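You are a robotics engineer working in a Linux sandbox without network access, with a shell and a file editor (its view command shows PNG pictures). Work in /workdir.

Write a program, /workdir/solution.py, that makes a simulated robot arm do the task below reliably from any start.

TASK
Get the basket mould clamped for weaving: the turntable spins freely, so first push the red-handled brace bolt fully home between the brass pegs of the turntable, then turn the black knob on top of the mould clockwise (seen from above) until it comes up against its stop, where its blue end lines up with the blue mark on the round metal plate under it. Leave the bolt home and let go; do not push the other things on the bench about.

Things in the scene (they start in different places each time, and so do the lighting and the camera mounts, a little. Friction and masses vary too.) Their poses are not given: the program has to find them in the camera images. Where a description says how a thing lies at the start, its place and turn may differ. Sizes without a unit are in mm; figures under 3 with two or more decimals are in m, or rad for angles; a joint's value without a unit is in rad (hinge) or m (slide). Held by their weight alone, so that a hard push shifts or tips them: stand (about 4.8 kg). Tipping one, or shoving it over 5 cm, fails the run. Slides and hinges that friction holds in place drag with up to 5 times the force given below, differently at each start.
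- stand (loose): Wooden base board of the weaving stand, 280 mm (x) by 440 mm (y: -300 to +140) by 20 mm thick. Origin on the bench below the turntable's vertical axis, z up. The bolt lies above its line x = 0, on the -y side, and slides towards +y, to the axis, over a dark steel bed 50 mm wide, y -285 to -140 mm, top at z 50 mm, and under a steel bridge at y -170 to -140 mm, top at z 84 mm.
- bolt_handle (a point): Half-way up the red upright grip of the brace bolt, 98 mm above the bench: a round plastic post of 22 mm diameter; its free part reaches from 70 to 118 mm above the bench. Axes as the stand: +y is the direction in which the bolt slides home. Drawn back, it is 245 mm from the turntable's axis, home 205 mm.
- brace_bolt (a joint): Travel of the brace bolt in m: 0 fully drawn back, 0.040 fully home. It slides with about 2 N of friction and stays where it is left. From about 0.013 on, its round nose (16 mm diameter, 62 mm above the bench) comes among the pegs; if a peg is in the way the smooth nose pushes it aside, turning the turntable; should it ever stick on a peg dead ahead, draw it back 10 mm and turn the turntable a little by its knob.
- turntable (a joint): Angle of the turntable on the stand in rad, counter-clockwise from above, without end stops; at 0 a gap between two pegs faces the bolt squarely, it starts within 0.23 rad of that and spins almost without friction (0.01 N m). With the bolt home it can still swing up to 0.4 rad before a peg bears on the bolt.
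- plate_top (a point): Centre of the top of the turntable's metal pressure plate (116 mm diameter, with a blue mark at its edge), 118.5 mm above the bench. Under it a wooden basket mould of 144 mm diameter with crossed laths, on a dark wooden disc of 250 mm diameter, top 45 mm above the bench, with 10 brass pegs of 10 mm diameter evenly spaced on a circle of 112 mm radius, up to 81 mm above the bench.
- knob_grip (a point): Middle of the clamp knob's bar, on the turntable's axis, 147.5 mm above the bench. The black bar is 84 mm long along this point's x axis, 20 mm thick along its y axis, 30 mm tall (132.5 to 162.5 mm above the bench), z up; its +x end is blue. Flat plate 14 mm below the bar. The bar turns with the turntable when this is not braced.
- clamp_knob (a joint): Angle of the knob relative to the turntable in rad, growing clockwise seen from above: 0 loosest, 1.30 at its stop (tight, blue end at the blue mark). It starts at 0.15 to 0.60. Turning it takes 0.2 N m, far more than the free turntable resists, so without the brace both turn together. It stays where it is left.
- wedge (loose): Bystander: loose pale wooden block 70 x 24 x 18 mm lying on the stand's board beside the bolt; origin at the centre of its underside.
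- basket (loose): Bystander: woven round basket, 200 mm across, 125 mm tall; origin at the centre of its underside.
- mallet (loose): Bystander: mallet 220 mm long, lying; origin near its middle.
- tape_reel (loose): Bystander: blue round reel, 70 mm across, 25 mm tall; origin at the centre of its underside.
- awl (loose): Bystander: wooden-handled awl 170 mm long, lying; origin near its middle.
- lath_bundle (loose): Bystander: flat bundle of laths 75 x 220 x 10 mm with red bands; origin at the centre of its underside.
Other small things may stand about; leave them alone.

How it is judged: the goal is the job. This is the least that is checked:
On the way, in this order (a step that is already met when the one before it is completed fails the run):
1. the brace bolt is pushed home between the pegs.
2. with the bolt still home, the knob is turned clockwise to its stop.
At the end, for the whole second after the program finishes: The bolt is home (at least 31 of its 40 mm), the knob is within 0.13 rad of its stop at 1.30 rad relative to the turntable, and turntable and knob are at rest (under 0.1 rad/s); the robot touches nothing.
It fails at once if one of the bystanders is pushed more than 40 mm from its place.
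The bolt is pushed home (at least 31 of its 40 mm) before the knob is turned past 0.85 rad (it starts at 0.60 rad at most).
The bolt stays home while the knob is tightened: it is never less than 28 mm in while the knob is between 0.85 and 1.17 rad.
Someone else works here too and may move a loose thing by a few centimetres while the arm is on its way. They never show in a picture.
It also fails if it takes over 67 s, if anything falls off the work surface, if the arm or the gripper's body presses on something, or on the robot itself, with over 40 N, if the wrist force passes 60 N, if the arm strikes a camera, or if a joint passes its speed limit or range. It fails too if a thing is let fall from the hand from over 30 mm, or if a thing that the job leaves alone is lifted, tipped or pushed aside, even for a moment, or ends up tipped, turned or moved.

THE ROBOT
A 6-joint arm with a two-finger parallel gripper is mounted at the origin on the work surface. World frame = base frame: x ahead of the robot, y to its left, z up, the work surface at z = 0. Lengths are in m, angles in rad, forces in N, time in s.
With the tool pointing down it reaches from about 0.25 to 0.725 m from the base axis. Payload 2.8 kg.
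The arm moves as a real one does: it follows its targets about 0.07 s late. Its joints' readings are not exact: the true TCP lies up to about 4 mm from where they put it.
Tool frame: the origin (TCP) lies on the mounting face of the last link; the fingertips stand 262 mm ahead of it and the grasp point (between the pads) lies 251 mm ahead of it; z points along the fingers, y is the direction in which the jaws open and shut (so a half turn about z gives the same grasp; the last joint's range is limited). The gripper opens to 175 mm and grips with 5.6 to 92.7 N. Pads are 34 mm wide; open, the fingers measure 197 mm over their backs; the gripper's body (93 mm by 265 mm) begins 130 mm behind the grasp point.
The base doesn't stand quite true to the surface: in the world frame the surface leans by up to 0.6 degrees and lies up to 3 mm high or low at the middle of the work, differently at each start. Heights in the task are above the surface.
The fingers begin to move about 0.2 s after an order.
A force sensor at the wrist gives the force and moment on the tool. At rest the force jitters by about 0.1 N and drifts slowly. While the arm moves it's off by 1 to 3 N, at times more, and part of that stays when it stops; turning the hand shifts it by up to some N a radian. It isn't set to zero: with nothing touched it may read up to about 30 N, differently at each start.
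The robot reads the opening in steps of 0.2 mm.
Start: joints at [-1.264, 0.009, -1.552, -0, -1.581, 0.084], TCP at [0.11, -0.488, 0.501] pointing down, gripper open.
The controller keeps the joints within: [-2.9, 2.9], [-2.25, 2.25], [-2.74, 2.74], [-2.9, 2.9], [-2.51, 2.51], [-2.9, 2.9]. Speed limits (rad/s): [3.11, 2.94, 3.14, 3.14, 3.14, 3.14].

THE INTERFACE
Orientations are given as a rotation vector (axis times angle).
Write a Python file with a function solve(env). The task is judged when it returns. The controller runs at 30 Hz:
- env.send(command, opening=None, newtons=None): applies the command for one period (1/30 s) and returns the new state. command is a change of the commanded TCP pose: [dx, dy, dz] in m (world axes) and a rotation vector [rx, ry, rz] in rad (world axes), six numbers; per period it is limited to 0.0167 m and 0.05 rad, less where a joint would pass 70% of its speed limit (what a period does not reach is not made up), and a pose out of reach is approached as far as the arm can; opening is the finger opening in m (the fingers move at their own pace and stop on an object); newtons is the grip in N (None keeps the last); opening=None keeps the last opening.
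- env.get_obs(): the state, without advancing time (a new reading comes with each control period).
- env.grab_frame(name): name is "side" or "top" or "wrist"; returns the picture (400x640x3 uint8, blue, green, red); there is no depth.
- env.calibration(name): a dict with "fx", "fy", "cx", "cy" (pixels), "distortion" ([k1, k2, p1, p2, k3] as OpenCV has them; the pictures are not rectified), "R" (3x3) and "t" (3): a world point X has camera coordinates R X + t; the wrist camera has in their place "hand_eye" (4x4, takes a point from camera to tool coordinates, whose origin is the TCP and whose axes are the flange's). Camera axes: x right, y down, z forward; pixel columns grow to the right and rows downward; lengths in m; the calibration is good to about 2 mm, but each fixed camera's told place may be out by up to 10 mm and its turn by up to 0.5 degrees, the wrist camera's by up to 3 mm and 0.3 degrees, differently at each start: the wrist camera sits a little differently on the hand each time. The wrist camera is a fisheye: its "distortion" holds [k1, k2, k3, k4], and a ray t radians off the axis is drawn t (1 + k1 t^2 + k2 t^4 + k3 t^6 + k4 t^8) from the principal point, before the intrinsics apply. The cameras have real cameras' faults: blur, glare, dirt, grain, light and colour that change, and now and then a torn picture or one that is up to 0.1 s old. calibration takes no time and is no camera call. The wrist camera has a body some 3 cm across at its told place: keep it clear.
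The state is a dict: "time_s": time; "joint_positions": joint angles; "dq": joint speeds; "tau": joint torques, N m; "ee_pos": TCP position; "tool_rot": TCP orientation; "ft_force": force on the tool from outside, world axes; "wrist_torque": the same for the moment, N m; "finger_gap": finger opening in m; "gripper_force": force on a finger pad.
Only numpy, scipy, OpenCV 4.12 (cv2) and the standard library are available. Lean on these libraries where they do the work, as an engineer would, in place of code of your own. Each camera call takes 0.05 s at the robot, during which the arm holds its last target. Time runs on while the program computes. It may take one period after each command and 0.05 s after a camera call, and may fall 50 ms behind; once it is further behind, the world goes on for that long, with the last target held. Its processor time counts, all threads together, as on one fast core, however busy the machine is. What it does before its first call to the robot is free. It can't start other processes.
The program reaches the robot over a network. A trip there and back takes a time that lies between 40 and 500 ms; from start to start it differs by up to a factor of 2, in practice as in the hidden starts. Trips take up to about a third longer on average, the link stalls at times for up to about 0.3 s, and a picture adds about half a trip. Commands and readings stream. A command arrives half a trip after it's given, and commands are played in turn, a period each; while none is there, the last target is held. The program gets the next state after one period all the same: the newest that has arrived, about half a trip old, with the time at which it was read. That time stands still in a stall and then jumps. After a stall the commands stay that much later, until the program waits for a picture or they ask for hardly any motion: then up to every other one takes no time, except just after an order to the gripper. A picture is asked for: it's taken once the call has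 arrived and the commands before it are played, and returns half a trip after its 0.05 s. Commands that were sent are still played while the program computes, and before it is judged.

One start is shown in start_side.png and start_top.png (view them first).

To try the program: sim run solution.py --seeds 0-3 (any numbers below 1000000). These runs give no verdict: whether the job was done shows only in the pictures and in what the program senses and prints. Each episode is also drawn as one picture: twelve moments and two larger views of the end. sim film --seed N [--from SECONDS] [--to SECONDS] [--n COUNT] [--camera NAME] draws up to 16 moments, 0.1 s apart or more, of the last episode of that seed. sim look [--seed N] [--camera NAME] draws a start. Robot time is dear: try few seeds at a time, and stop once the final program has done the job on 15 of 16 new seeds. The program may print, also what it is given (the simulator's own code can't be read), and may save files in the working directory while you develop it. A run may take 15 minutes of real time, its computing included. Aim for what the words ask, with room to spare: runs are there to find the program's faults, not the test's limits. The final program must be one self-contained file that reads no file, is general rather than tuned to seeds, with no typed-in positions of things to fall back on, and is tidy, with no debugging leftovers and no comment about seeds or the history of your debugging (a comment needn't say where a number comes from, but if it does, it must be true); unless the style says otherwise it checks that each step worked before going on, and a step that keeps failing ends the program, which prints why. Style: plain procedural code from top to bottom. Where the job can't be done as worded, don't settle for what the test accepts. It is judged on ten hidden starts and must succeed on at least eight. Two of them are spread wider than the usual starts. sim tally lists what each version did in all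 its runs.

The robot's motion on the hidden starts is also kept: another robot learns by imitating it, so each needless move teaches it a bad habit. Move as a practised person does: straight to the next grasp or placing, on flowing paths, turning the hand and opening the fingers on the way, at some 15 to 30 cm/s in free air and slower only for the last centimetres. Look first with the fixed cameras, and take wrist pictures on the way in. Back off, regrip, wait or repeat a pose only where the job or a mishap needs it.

View /workdir/start_side.png

View /workdir/start_top.png

```bash
cd /workdir; ls -la; sim --help; sim run --help; sim look --help; sim film --help; nproc; python3 -c "import cv2,scipy;print(cv2.__version__,scipy.__version__)"
```

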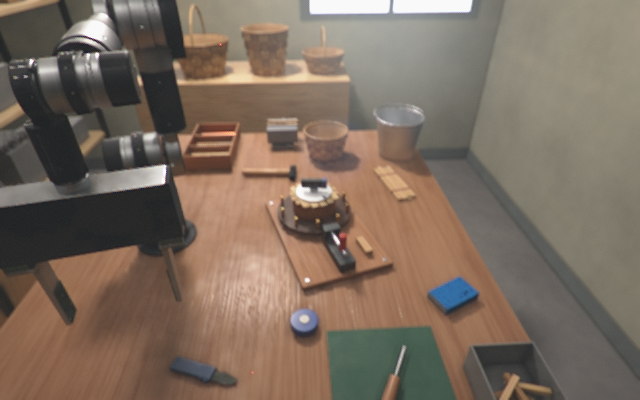

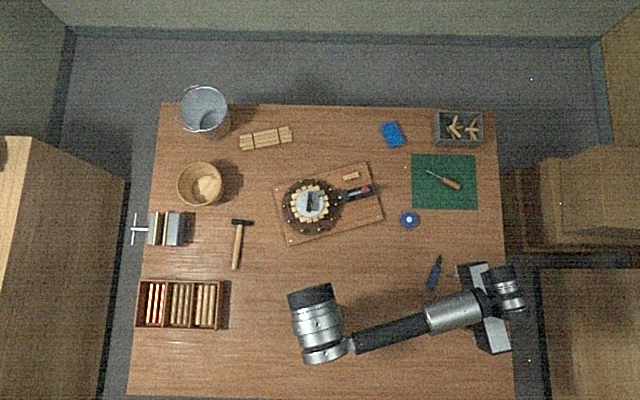

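```text
total 804
drwxr-xr-x  3 agent agent   4096 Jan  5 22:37 .
drwxr-xr-x 23 root  root    4096 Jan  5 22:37 ..
drwxr-xr-x  2 agent agent   4096 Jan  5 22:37 pics
-rw-r--r--  1 agent agent 311861 Jan  1  1970 start_side.png
-rw-r--r--  1 agent agent 494154 Jan  1  1970 start_top.png
usage: sim [-h] {run,look,film,tally} ...

positional arguments:
  {run,look,film,tally}

options:
  -h, --help            show this help message and exit
usage: sim run [-h] [--seeds SEEDS] [--film] program

positional arguments:
  program

options:
  -h, --help     show this help message and exit
  --seeds SEEDS
  --film
usage: sim look [-h] [--seed SEED] [--camera CAMERA]

options:
  -h, --help       show this help message and exit
  --seed SEED
  --camera CAMERA
usage: sim film [-h] [--seed SEED] [--from START] [--to STOP] [--n N]
                [--camera CAMERA]

options:
  -h, --help       show this help message and exit
  --seed SEED
  --from START
  --to STOP
  --n N
  --camera CAMERA
4
4.12.0 1.16.1
```

```bash
cd /workdir; mkdir -p d; cat > probe.py <<'E'
import numpy as np, pickle, time, os
def solve(env):
    o=env.get_obs(); print(o)
    D={'obs':o}
    for n in ('top','side','wrist'):
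        D['c'+n]=env.calibration(n); print(n,D['c'+n])
        D[n]=env.grab_frame(n); print(env.get_obs()['time_s'])
    print([a for a in dir(env) if a[0]!='_'])
    pickle.dump(D,open('d/p%d.pkl'%int(abs(D['ctop']['t'][0])*1e7),'wb'))
E
sim run probe.py --seeds 0-1; ls d pics; for s in 2 3; do sim look --seed $s; done; sim look --seed 2 --camera wrist
```

```text
seed 0: ran (2.47 s)
  peaks (forces smoothed over 0.04 s; joint_speed as a share of its limit): {'wrist_N': 0.02, 'joint_speed': 0.0}
  printed:
    {'time_s': 0.0, 'joint_positions': array([-1.26440017e+00,  8.91782147e-03, -1.55300080e+00,  1.11427590e-04,
           -1.58090622e+00,  8.35969121e-02]), 'dq': array([ 7.38306419e-04, -5.99567963e-05, -7.82922843e-04, -2.79938368e-04,
           -3.73912181e-04,  3.46842686e-04]), 'tau': array([-3.43211766e-02, -3.32968306e+01,  2.57104775e+01, -1.56691228e+00,
            3.95676700e-02,  1.55582200e-02]), 'ee_pos': array([ 0.11047749, -0.48761307,  0.5003075 ]), 'tool_rot': array([-2.45402051e+00,  1.96022819e+00,  1.51004923e-03]), 'ft_force': array([  4.0372926 ,   7.53779064, -12.61164464]), 'wrist_torque': array([ 0.26546383, -0.0153001 ,  0.07650195]), 'gripper_force': 0.0, 'finger_gap': 0.174865}
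    top {'fx': 363.35555555555555, 'fy': 363.35555555555555, 'cx': 319.5, 'cy': 199.5, 'distortion': array([-0.05,  0.06,  0.  ,  0.  ,  0.  ]), 'R': array([[-0.02433638, -0.99967139, -0.00805315],
           [-0.97907246,  0.02546148, -0.20191294],
           [ 0.20205164,  0.00297079, -0.97937036]]), 't': array([0.01993093, 0.50625543, 1.51204397])}
    0.2667
    side {'fx': 381.5944444444445, 'fy': 381.5944444444445, 'cx': 319.5, 'cy': 199.5, 'distortion': array([0., 0., 0., 0., 0.]), 'R': array([[ 0.99808961, -0.06164467,  0.00413044],
           [-0.03040286, -0.54825237, -0.83576013],
           [ 0.05378468,  0.83403793, -0.54907917]]), 't': array([-0.49148504,  0.11327969,  1.25132637])}
    0.625
    wrist {'fx': 300.204, 'fy': 300.412, 'cx': 310.648, 'cy': 212.256, 'distortion': array([-0.02291,  0.00038, -0.00085, -0.00023]), 'hand_eye': array([[-3.33483394e-04, -9.78074423e-01, -2.08255402e-01,
             7.38024572e-02],
           [ 9.99999882e-01, -3.99528922e-04,  2.75074090e-04,
            -2.40549594e-02],
           [-3.52246988e-04, -2.08255286e-01,  9.78074441e-01,
             2.10088010e-02],
           [ 0.00000000e+00,  0.00000000e+00,  0.00000000e+00,
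             1.00000000e+00]])}
    1.0583
    ['IKError', 'calibration', 'get_obs', 'grab_frame', 'send']
seed 1: ran (2.34 s)
  peaks (forces smoothed over 0.04 s; joint_speed as a share of its limit): {'wrist_N': 0.04, 'joint_speed': 0.0}
  printed:
    {'time_s': 0.0, 'joint_positions': array([-1.26440314e+00,  8.92598013e-03, -1.55300213e+00,  1.05600874e-04,
           -1.58090371e+00,  8.36009898e-02]), 'dq': array([-0.00018593,  0.00024395, -0.00061595,  0.00041503,  0.00103744,
            0.00059231]), 'tau': array([  0.24249128, -25.82950322,  25.71378018,  -1.1856296 ,
             0.06639334,   0.03615568]), 'ee_pos': array([ 0.11047582, -0.48761546,  0.50030307]), 'tool_rot': array([-2.45401429e+00,  1.96023749e+00,  1.52424991e-03]), 'ft_force': array([ 1.06120036, -7.34419728, -3.25635156]), 'wrist_torque': array([ 0.02334976, -0.0048366 ,  0.02829804]), 'gripper_force': 0.0, 'finger_gap': 0.174865}
    top {'fx': 363.35555555555555, 'fy': 363.35555555555555, 'cx': 319.5, 'cy': 199.5, 'distortion': array([-0.05,  0.06,  0.  ,  0.  ,  0.  ]), 'R': array([[-0.03607461, -0.99929886, -0.01002004],
           [-0.97927736,  0.03734773, -0.19905025],
           [ 0.19928491,  0.00263174, -0.97993806]]), 't': array([0.04652985, 0.49443396, 1.53344172])}
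    0.2417
    side {'fx': 381.5944444444445, 'fy': 381.5944444444445, 'cx': 319.5, 'cy': 199.5, 'distortion': array([0., 0., 0., 0., 0.]), 'R': array([[ 0.99602411, -0.08283699, -0.03277196],
           [-0.07393626, -0.56348117, -0.82281371],
           [ 0.04969303,  0.82196533, -0.56736549]]), 't': array([-0.48670688,  0.13385367,  1.25051632])}
    0.6
    wrist {'fx': 300.204, 'fy': 300.412, 'cx': 310.648, 'cy': 212.256, 'distortion': array([-0.02291,  0.00038, -0.00085, -0.00023]), 'hand_eye': array([[-3.33483394e-04, -9.78074423e-01, -2.08255402e-01,
             7.38028882e-02],
           [ 9.99999882e-01, -3.99528922e-04,  2.75074090e-04,
            -2.40580101e-02],
           [-3.52246988e-04, -2.08255286e-01,  9.78074441e-01,
             2.10117245e-02],
           [ 0.00000000e+00,  0.00000000e+00,  0.00000000e+00,
             1.00000000e+00]])}
    0.95
    ['IKError', 'calibration', 'get_obs', 'grab_frame', 'send']
2 run
d:
p199309.pkl
p465298.pkl

pics:
picture: /workdir/pics/look_1.png
picture: /workdir/pics/look_2.png
picture: /workdir/pics/look_3.png
```

View /workdir/pics/look_1.png

View /workdir/pics/look_3.png

```bash
cd /workdir; for s in 0 1 2 3 4 5 6 7 8 9 10 11; do sim look --seed $s --camera top; done; python3 -c "
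import cv2
print(cv2.imread('pics/look_4.png').shape)"; sim tally
```

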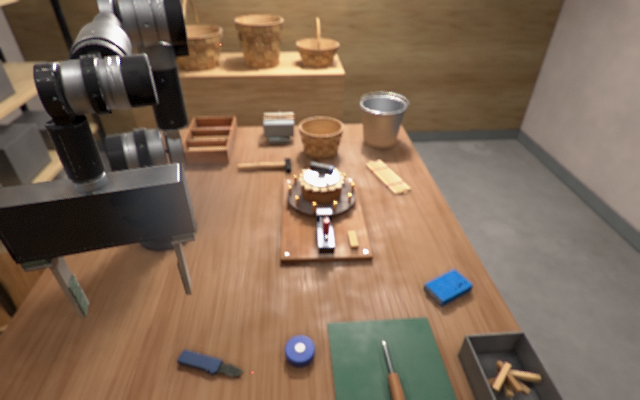

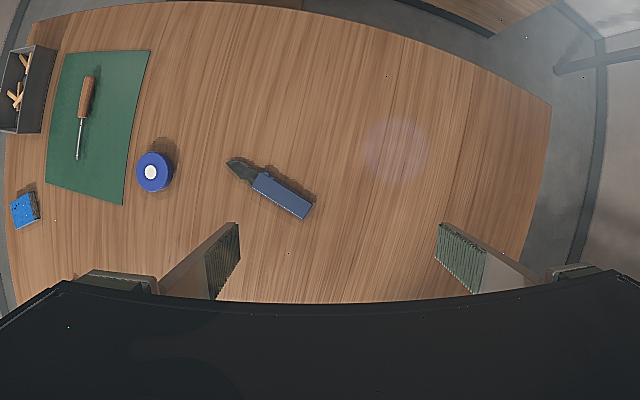

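```text
picture: /workdir/pics/look_4.png
picture: /workdir/pics/look_5.png
picture: /workdir/pics/look_6.png
picture: /workdir/pics/look_7.png
picture: /workdir/pics/look_8.png
picture: /workdir/pics/look_9.png
picture: /workdir/pics/look_10.png
picture: /workdir/pics/look_11.png
picture: /workdir/pics/look_12.png
picture: /workdir/pics/look_13.png
picture: /workdir/pics/look_14.png
picture: /workdir/pics/look_15.png
(400, 640, 3)
version 1, probe.py: 2 runs, on seeds 0-1; peak wrist force 0 N, highest fall 0 mm, largest shift of a thing to be left alone 0 mm
The program as it stands hasn't run.
```

```bash
cd /workdir; for s in 0 1 2 3 4 5 6 7 8 9 10 11; do sim look --seed $s --camera side >/dev/null; done; python3 -c "
import cv2,numpy as np
im=[cv2.resize(cv2.imread('pics/look_%d.png'%i)[110:290,220:440],None,fx=2,fy=2,interpolation=cv2.INTER_CUBIC) for i in range(4,16)]
cv2.imwrite('m.png',np.vstack([np.hstack(im[i:i+4]) for i in (0,4,8)]))
im=[cv2.resize(cv2.imread('pics/look_%d.png'%i)[130:310,210:430],None,fx=2,fy=2,interpolation=cv2.INTER_CUBIC) for i in range(16,28)]
cv2.imwrite('m2.png',np.vstack([np.hstack(im[i:i+4]) for i in (0,4,8)]))"
```

View /workdir/m.png

View /workdir/m2.png

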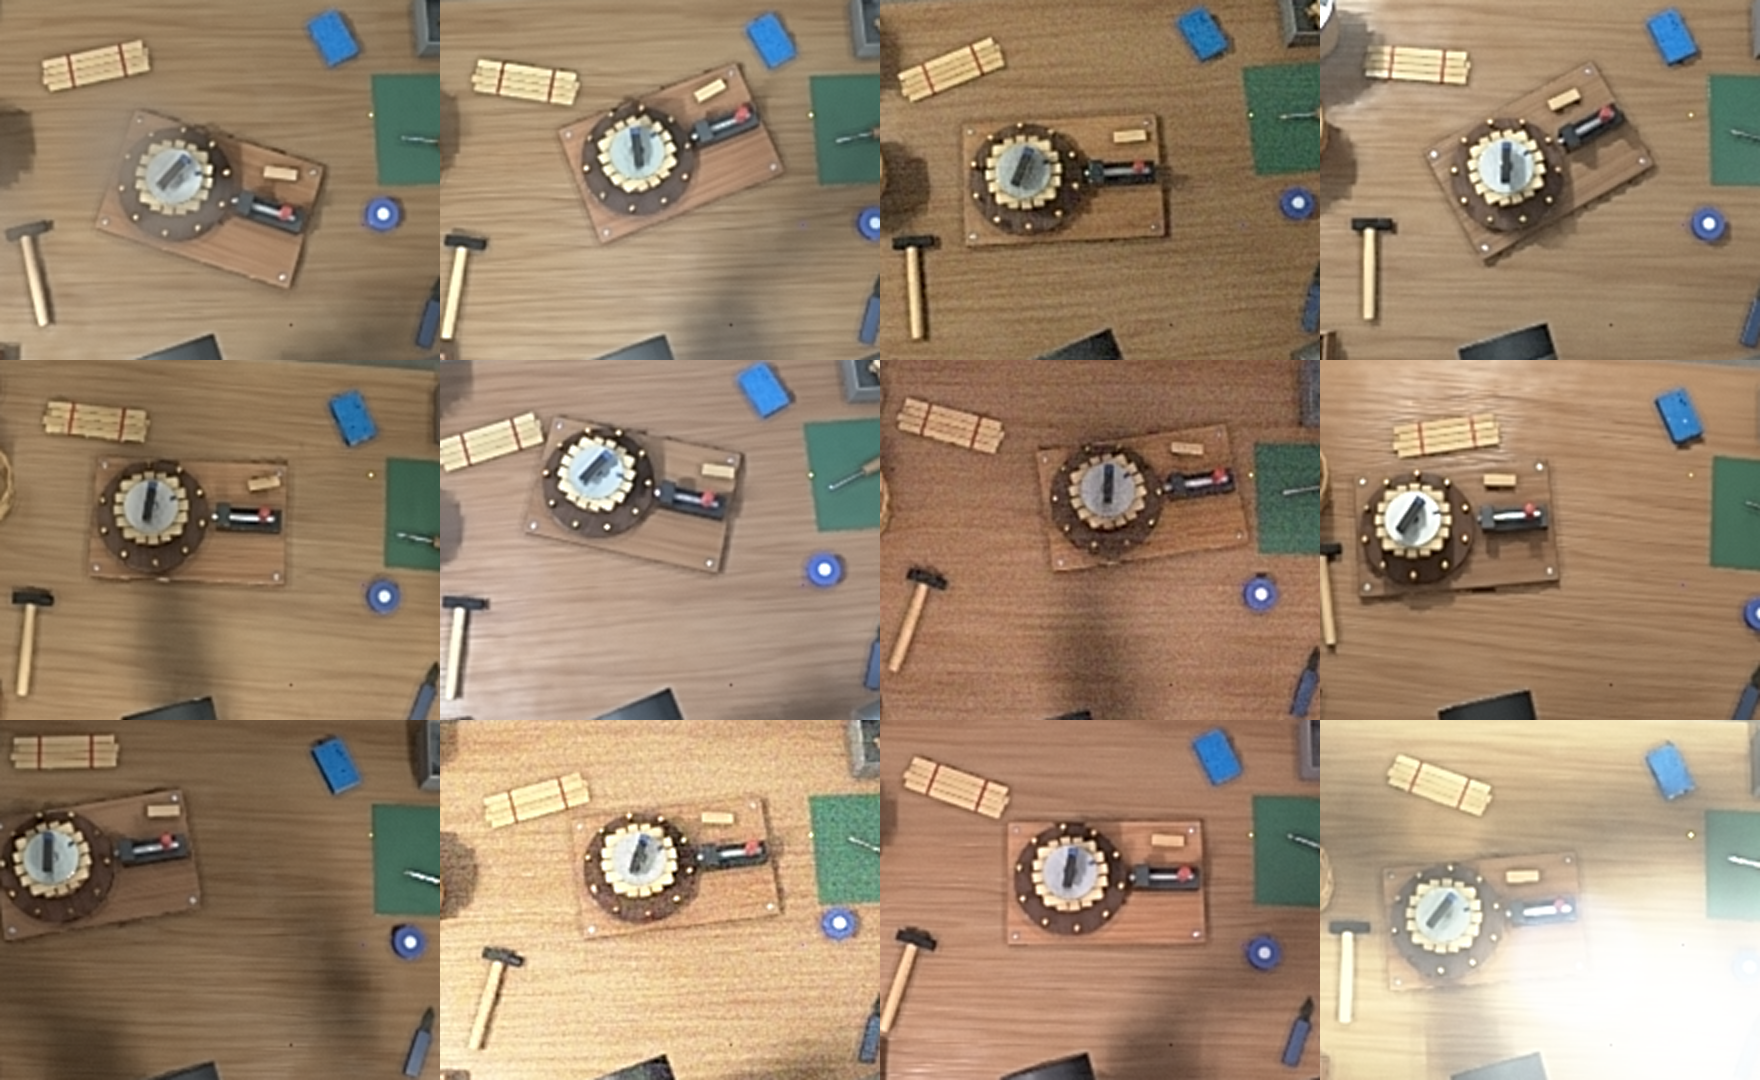

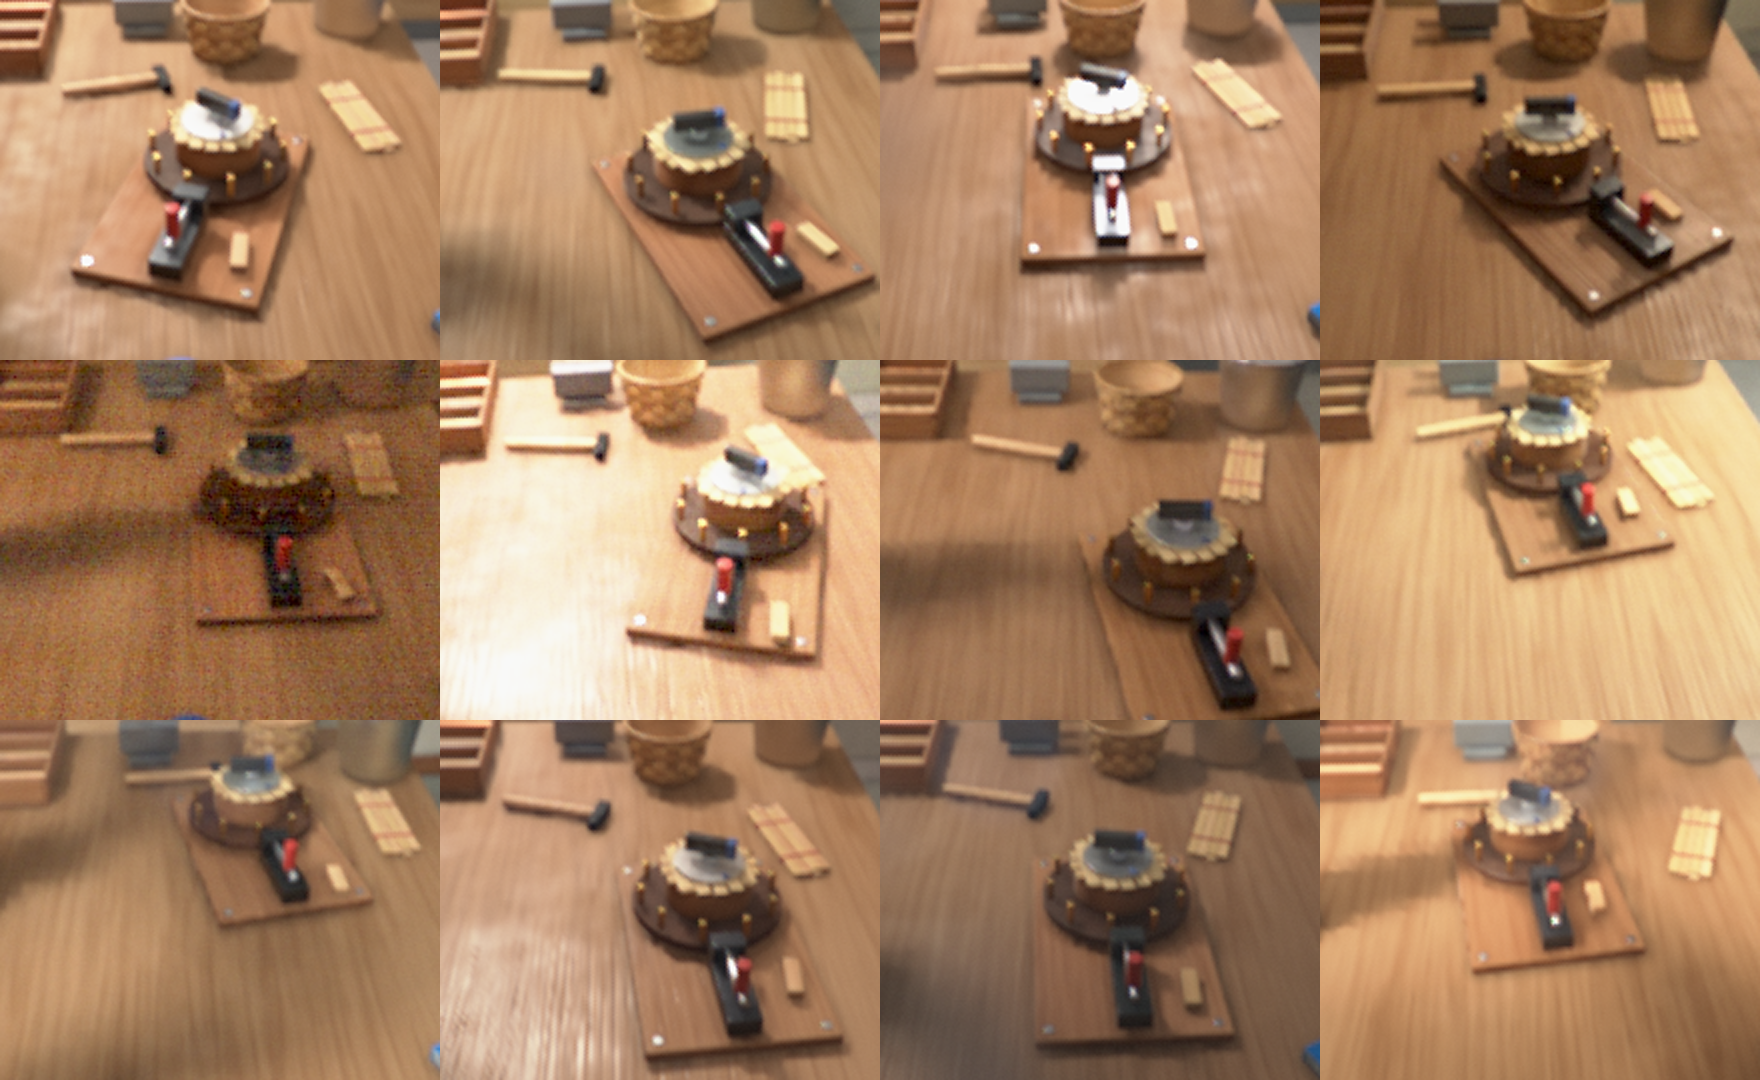

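```bash
cd /workdir; cat > coarse.py <<'E'
import cv2
import numpy as np
from scipy.spatial.transform import Rotation

def rz(a):
    c, s = np.cos(a), np.sin(a)
    return np.array([[c, -s, 0], [s, c, 0], [0, 0, 1.0]])

def project(cam, pts):
    pts = np.asarray(pts, float)
    p = pts @ cam["R"].T + cam["t"]
    k = cam["distortion"]
    if "hand_eye" in cam:
        r = np.hypot(p[..., 0], p[..., 1]) + 1e-12
        t = np.arctan2(r, p[..., 2])
        s = t * np.polyval([k[3], k[2], k[1], k[0], 1], t * t) / r
    else:
        r2 = (p[..., 0] ** 2 + p[..., 1] ** 2) / p[..., 2] ** 2
        s = np.polyval([k[4], k[1], k[0], 1], r2) / p[..., 2]
    return p[..., :2] * s[..., None] * [cam["fx"], cam["fy"]] + [cam["cx"], cam["cy"]]

def sample(img, uv):
    return cv2.remap(img, uv.astype(np.float32), None, cv2.INTER_LINEAR, borderMode=cv2.BORDER_REPLICATE)

def contrast(img):
    g = np.log(cv2.GaussianBlur(img[..., 1:].mean(2, dtype=np.float32), (0, 0), 0.8) + 15)
    g -= cv2.blur(g, (61, 61))
    return np.tanh(g / np.sqrt(cv2.blur(g * g, (41, 41)) + 0.05 ** 2))

def find_stand(views):
    step = 0.004
    gx, gy = np.meshgrid(np.arange(0.1, 0.95, step), np.arange(-0.6, 0.6, step), indexing="ij")
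    kx, ky = np.mgrid[-38:39, -38:39] * step
    kr = np.hypot(kx, ky)
    views = [(contrast(img), cam) for img, cam in views]
    score = 0
    for img, cam in views:
        eye = -cam["R"].T @ cam["t"]
        lean = (eye[:2] - [gx.mean(), gy.mean()]) / eye[2]
        for r0, r1, z, w in ((0, 0.012, 0.155, -0.4), (0.060, 0.076, 0.112, 0.8), (0.085, 0.122, 0.045, -1.2), (0.130, 0.146, 0.025, 0.8)):
            ring = (kr >= r0) & (kr <= r1)
            if z < 0.1:
                for h in (0.08, 0.112):
                    ring &= np.hypot(kx + lean[0] * (h - z), ky + lean[1] * (h - z)) > 0.082
            flat = sample(img, project(cam, np.dstack([gx, gy, np.full_like(gx, z)])))
            score = score + w * cv2.filter2D(flat, -1, (ring / ring.sum()).astype(np.float32))
    peaks = np.argwhere(score == cv2.dilate(score, np.ones((15, 15))))
    peaks = sorted(peaks, key=lambda p: -score[tuple(p)])[:5]
    yaws = np.arange(-np.pi, np.pi, 0.02)
    turns = np.array([rz(a).T for a in yaws])
    ys = np.linspace(-0.28, -0.15, 14)
    bed = np.array([[x, y, 0.05] for x in (-0.018, -0.012, 0.012, 0.018) for y in ys]) @ turns
    board = np.array([[x, y, 0.03] for x in (-0.052, -0.042, 0.042, 0.052) for y in ys]) @ turns
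    found = []
    for i, j in peaks:
        c = [gx[i, j], gy[i, j], 0]
        s = sum(sample(img, project(cam, board + c)).mean(1) - sample(img, project(cam, bed + c)).mean(1) for img, cam in views)
        found.append((score[i, j] + s.max(), c[0], c[1], yaws[s.argmax()], s.max()))
    return sorted(found)[::-1]
E
cat > t1.py <<'E'
from coarse import *
import pickle,time
np.set_printoptions(precision=3,suppress=True,linewidth=150)
Ds=[pickle.load(open('d/p%d.pkl'%i,'rb')) for i in (199309,465298)]
for D in Ds:
    t=time.process_time();print(np.array(find_stand([(D[n],D['c'+n]) for n in('top','side')]))[:2].ravel(),time.process_time()-t)
D=Ds[0]
for s in range(12):
    for n,o in(('top',4),('side',16)):
        print(s,n,np.array(find_stand([(cv2.imread('pics/look_%d.png'%(s+o)),D['c'+n])]))[:2].ravel())
E
python3 t1.py
```

```text
[ 4.232  0.496  0.056 -0.282  1.831  2.717  0.14   0.508 -3.102  1.09 ] 0.0789249190000001
[4.352 0.548 0.028 0.338 2.069 2.294 0.66  0.464 1.638 0.661] 0.07634353100000002
0 top [ 2.244  0.5    0.06  -0.302  0.976  1.579  0.948  0.224  0.218  0.843]
0 side [ 2.328  0.488  0.048 -0.242  0.93   1.929  0.1   -0.156 -2.842  0.937]
1 top [ 2.691  0.552  0.012  0.378  1.074  1.455  0.528  0.528 -1.902  0.787]
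1 side [2.57  0.556 0.    0.398 1.012 2.211 0.672 0.584 2.958 1.053]
2 top [ 2.886  0.516  0.12   0.018  1.255  1.527  0.488  0.328 -1.542  0.848]
2 side [2.008 0.832 0.512 2.838 0.902 1.845 0.504 0.112 2.978 0.789]
3 top [2.107 0.524 0.032 0.498 0.727 1.553 0.396 0.532 1.078 0.694]
3 side [2.289 0.764 0.436 2.898 1.073 2.234 0.512 0.04  0.478 1.067]
4 top [ 2.538  0.568  0.108 -0.082  1.049  2.22   0.1   -0.536 -1.262  1.02 ]
4 side [ 2.842  0.584  0.12  -0.002  1.204  2.074  0.396  0.096  3.118  0.987]
5 top [ 2.509  0.64   0.096 -0.222  1.053  1.823  0.948 -0.312  2.898  0.926]
5 side [ 2.632  0.636  0.052 -0.242  1.051  2.294  0.876  0.456  2.918  1.159]
6 top [ 2.604  0.6   -0.052  0.138  1.05   1.806  0.1   -0.524  0.358  1.023]
6 side [ 2.834  0.612 -0.084  0.138  1.194  2.328  0.696  0.436  2.858  0.81 ]
7 top [ 2.062  0.54   0.228 -0.082  0.784  1.917  0.128 -0.54  -1.262  1.071]
7 side [2.476 0.524 0.26  3.058 0.953 1.937 0.612 0.576 2.938 0.768]
8 top [ 2.145  0.592  0.316  0.158  0.831  1.696  0.196 -0.536 -2.302  0.759]
8 side [ 2.593  0.568  0.264  0.218  0.91   2.444  0.212  0.204 -3.002  1.284]
9 top [2.842 0.58  0.004 0.118 1.17  1.45  0.38  0.528 0.938 0.78 ]
9 side [ 2.87   0.572 -0.02   0.058  1.216  1.92   0.504  0.596  0.098  0.7  ]
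10 top [ 2.954  0.552  0.024  0.018  1.234  2.079  0.18  -0.532 -1.302  0.997]
10 side [ 3.057  0.52   0.     0.018  1.323  2.089  0.1    0.544 -0.622  0.626]
11 top [2.225 0.468 0.164 0.078 0.853 1.432 0.948 0.184 0.138 0.82 ]
11 side [ 2.666  0.484  0.164  0.118  1.095  2.029  0.1    0.028 -1.062  0.791]
```

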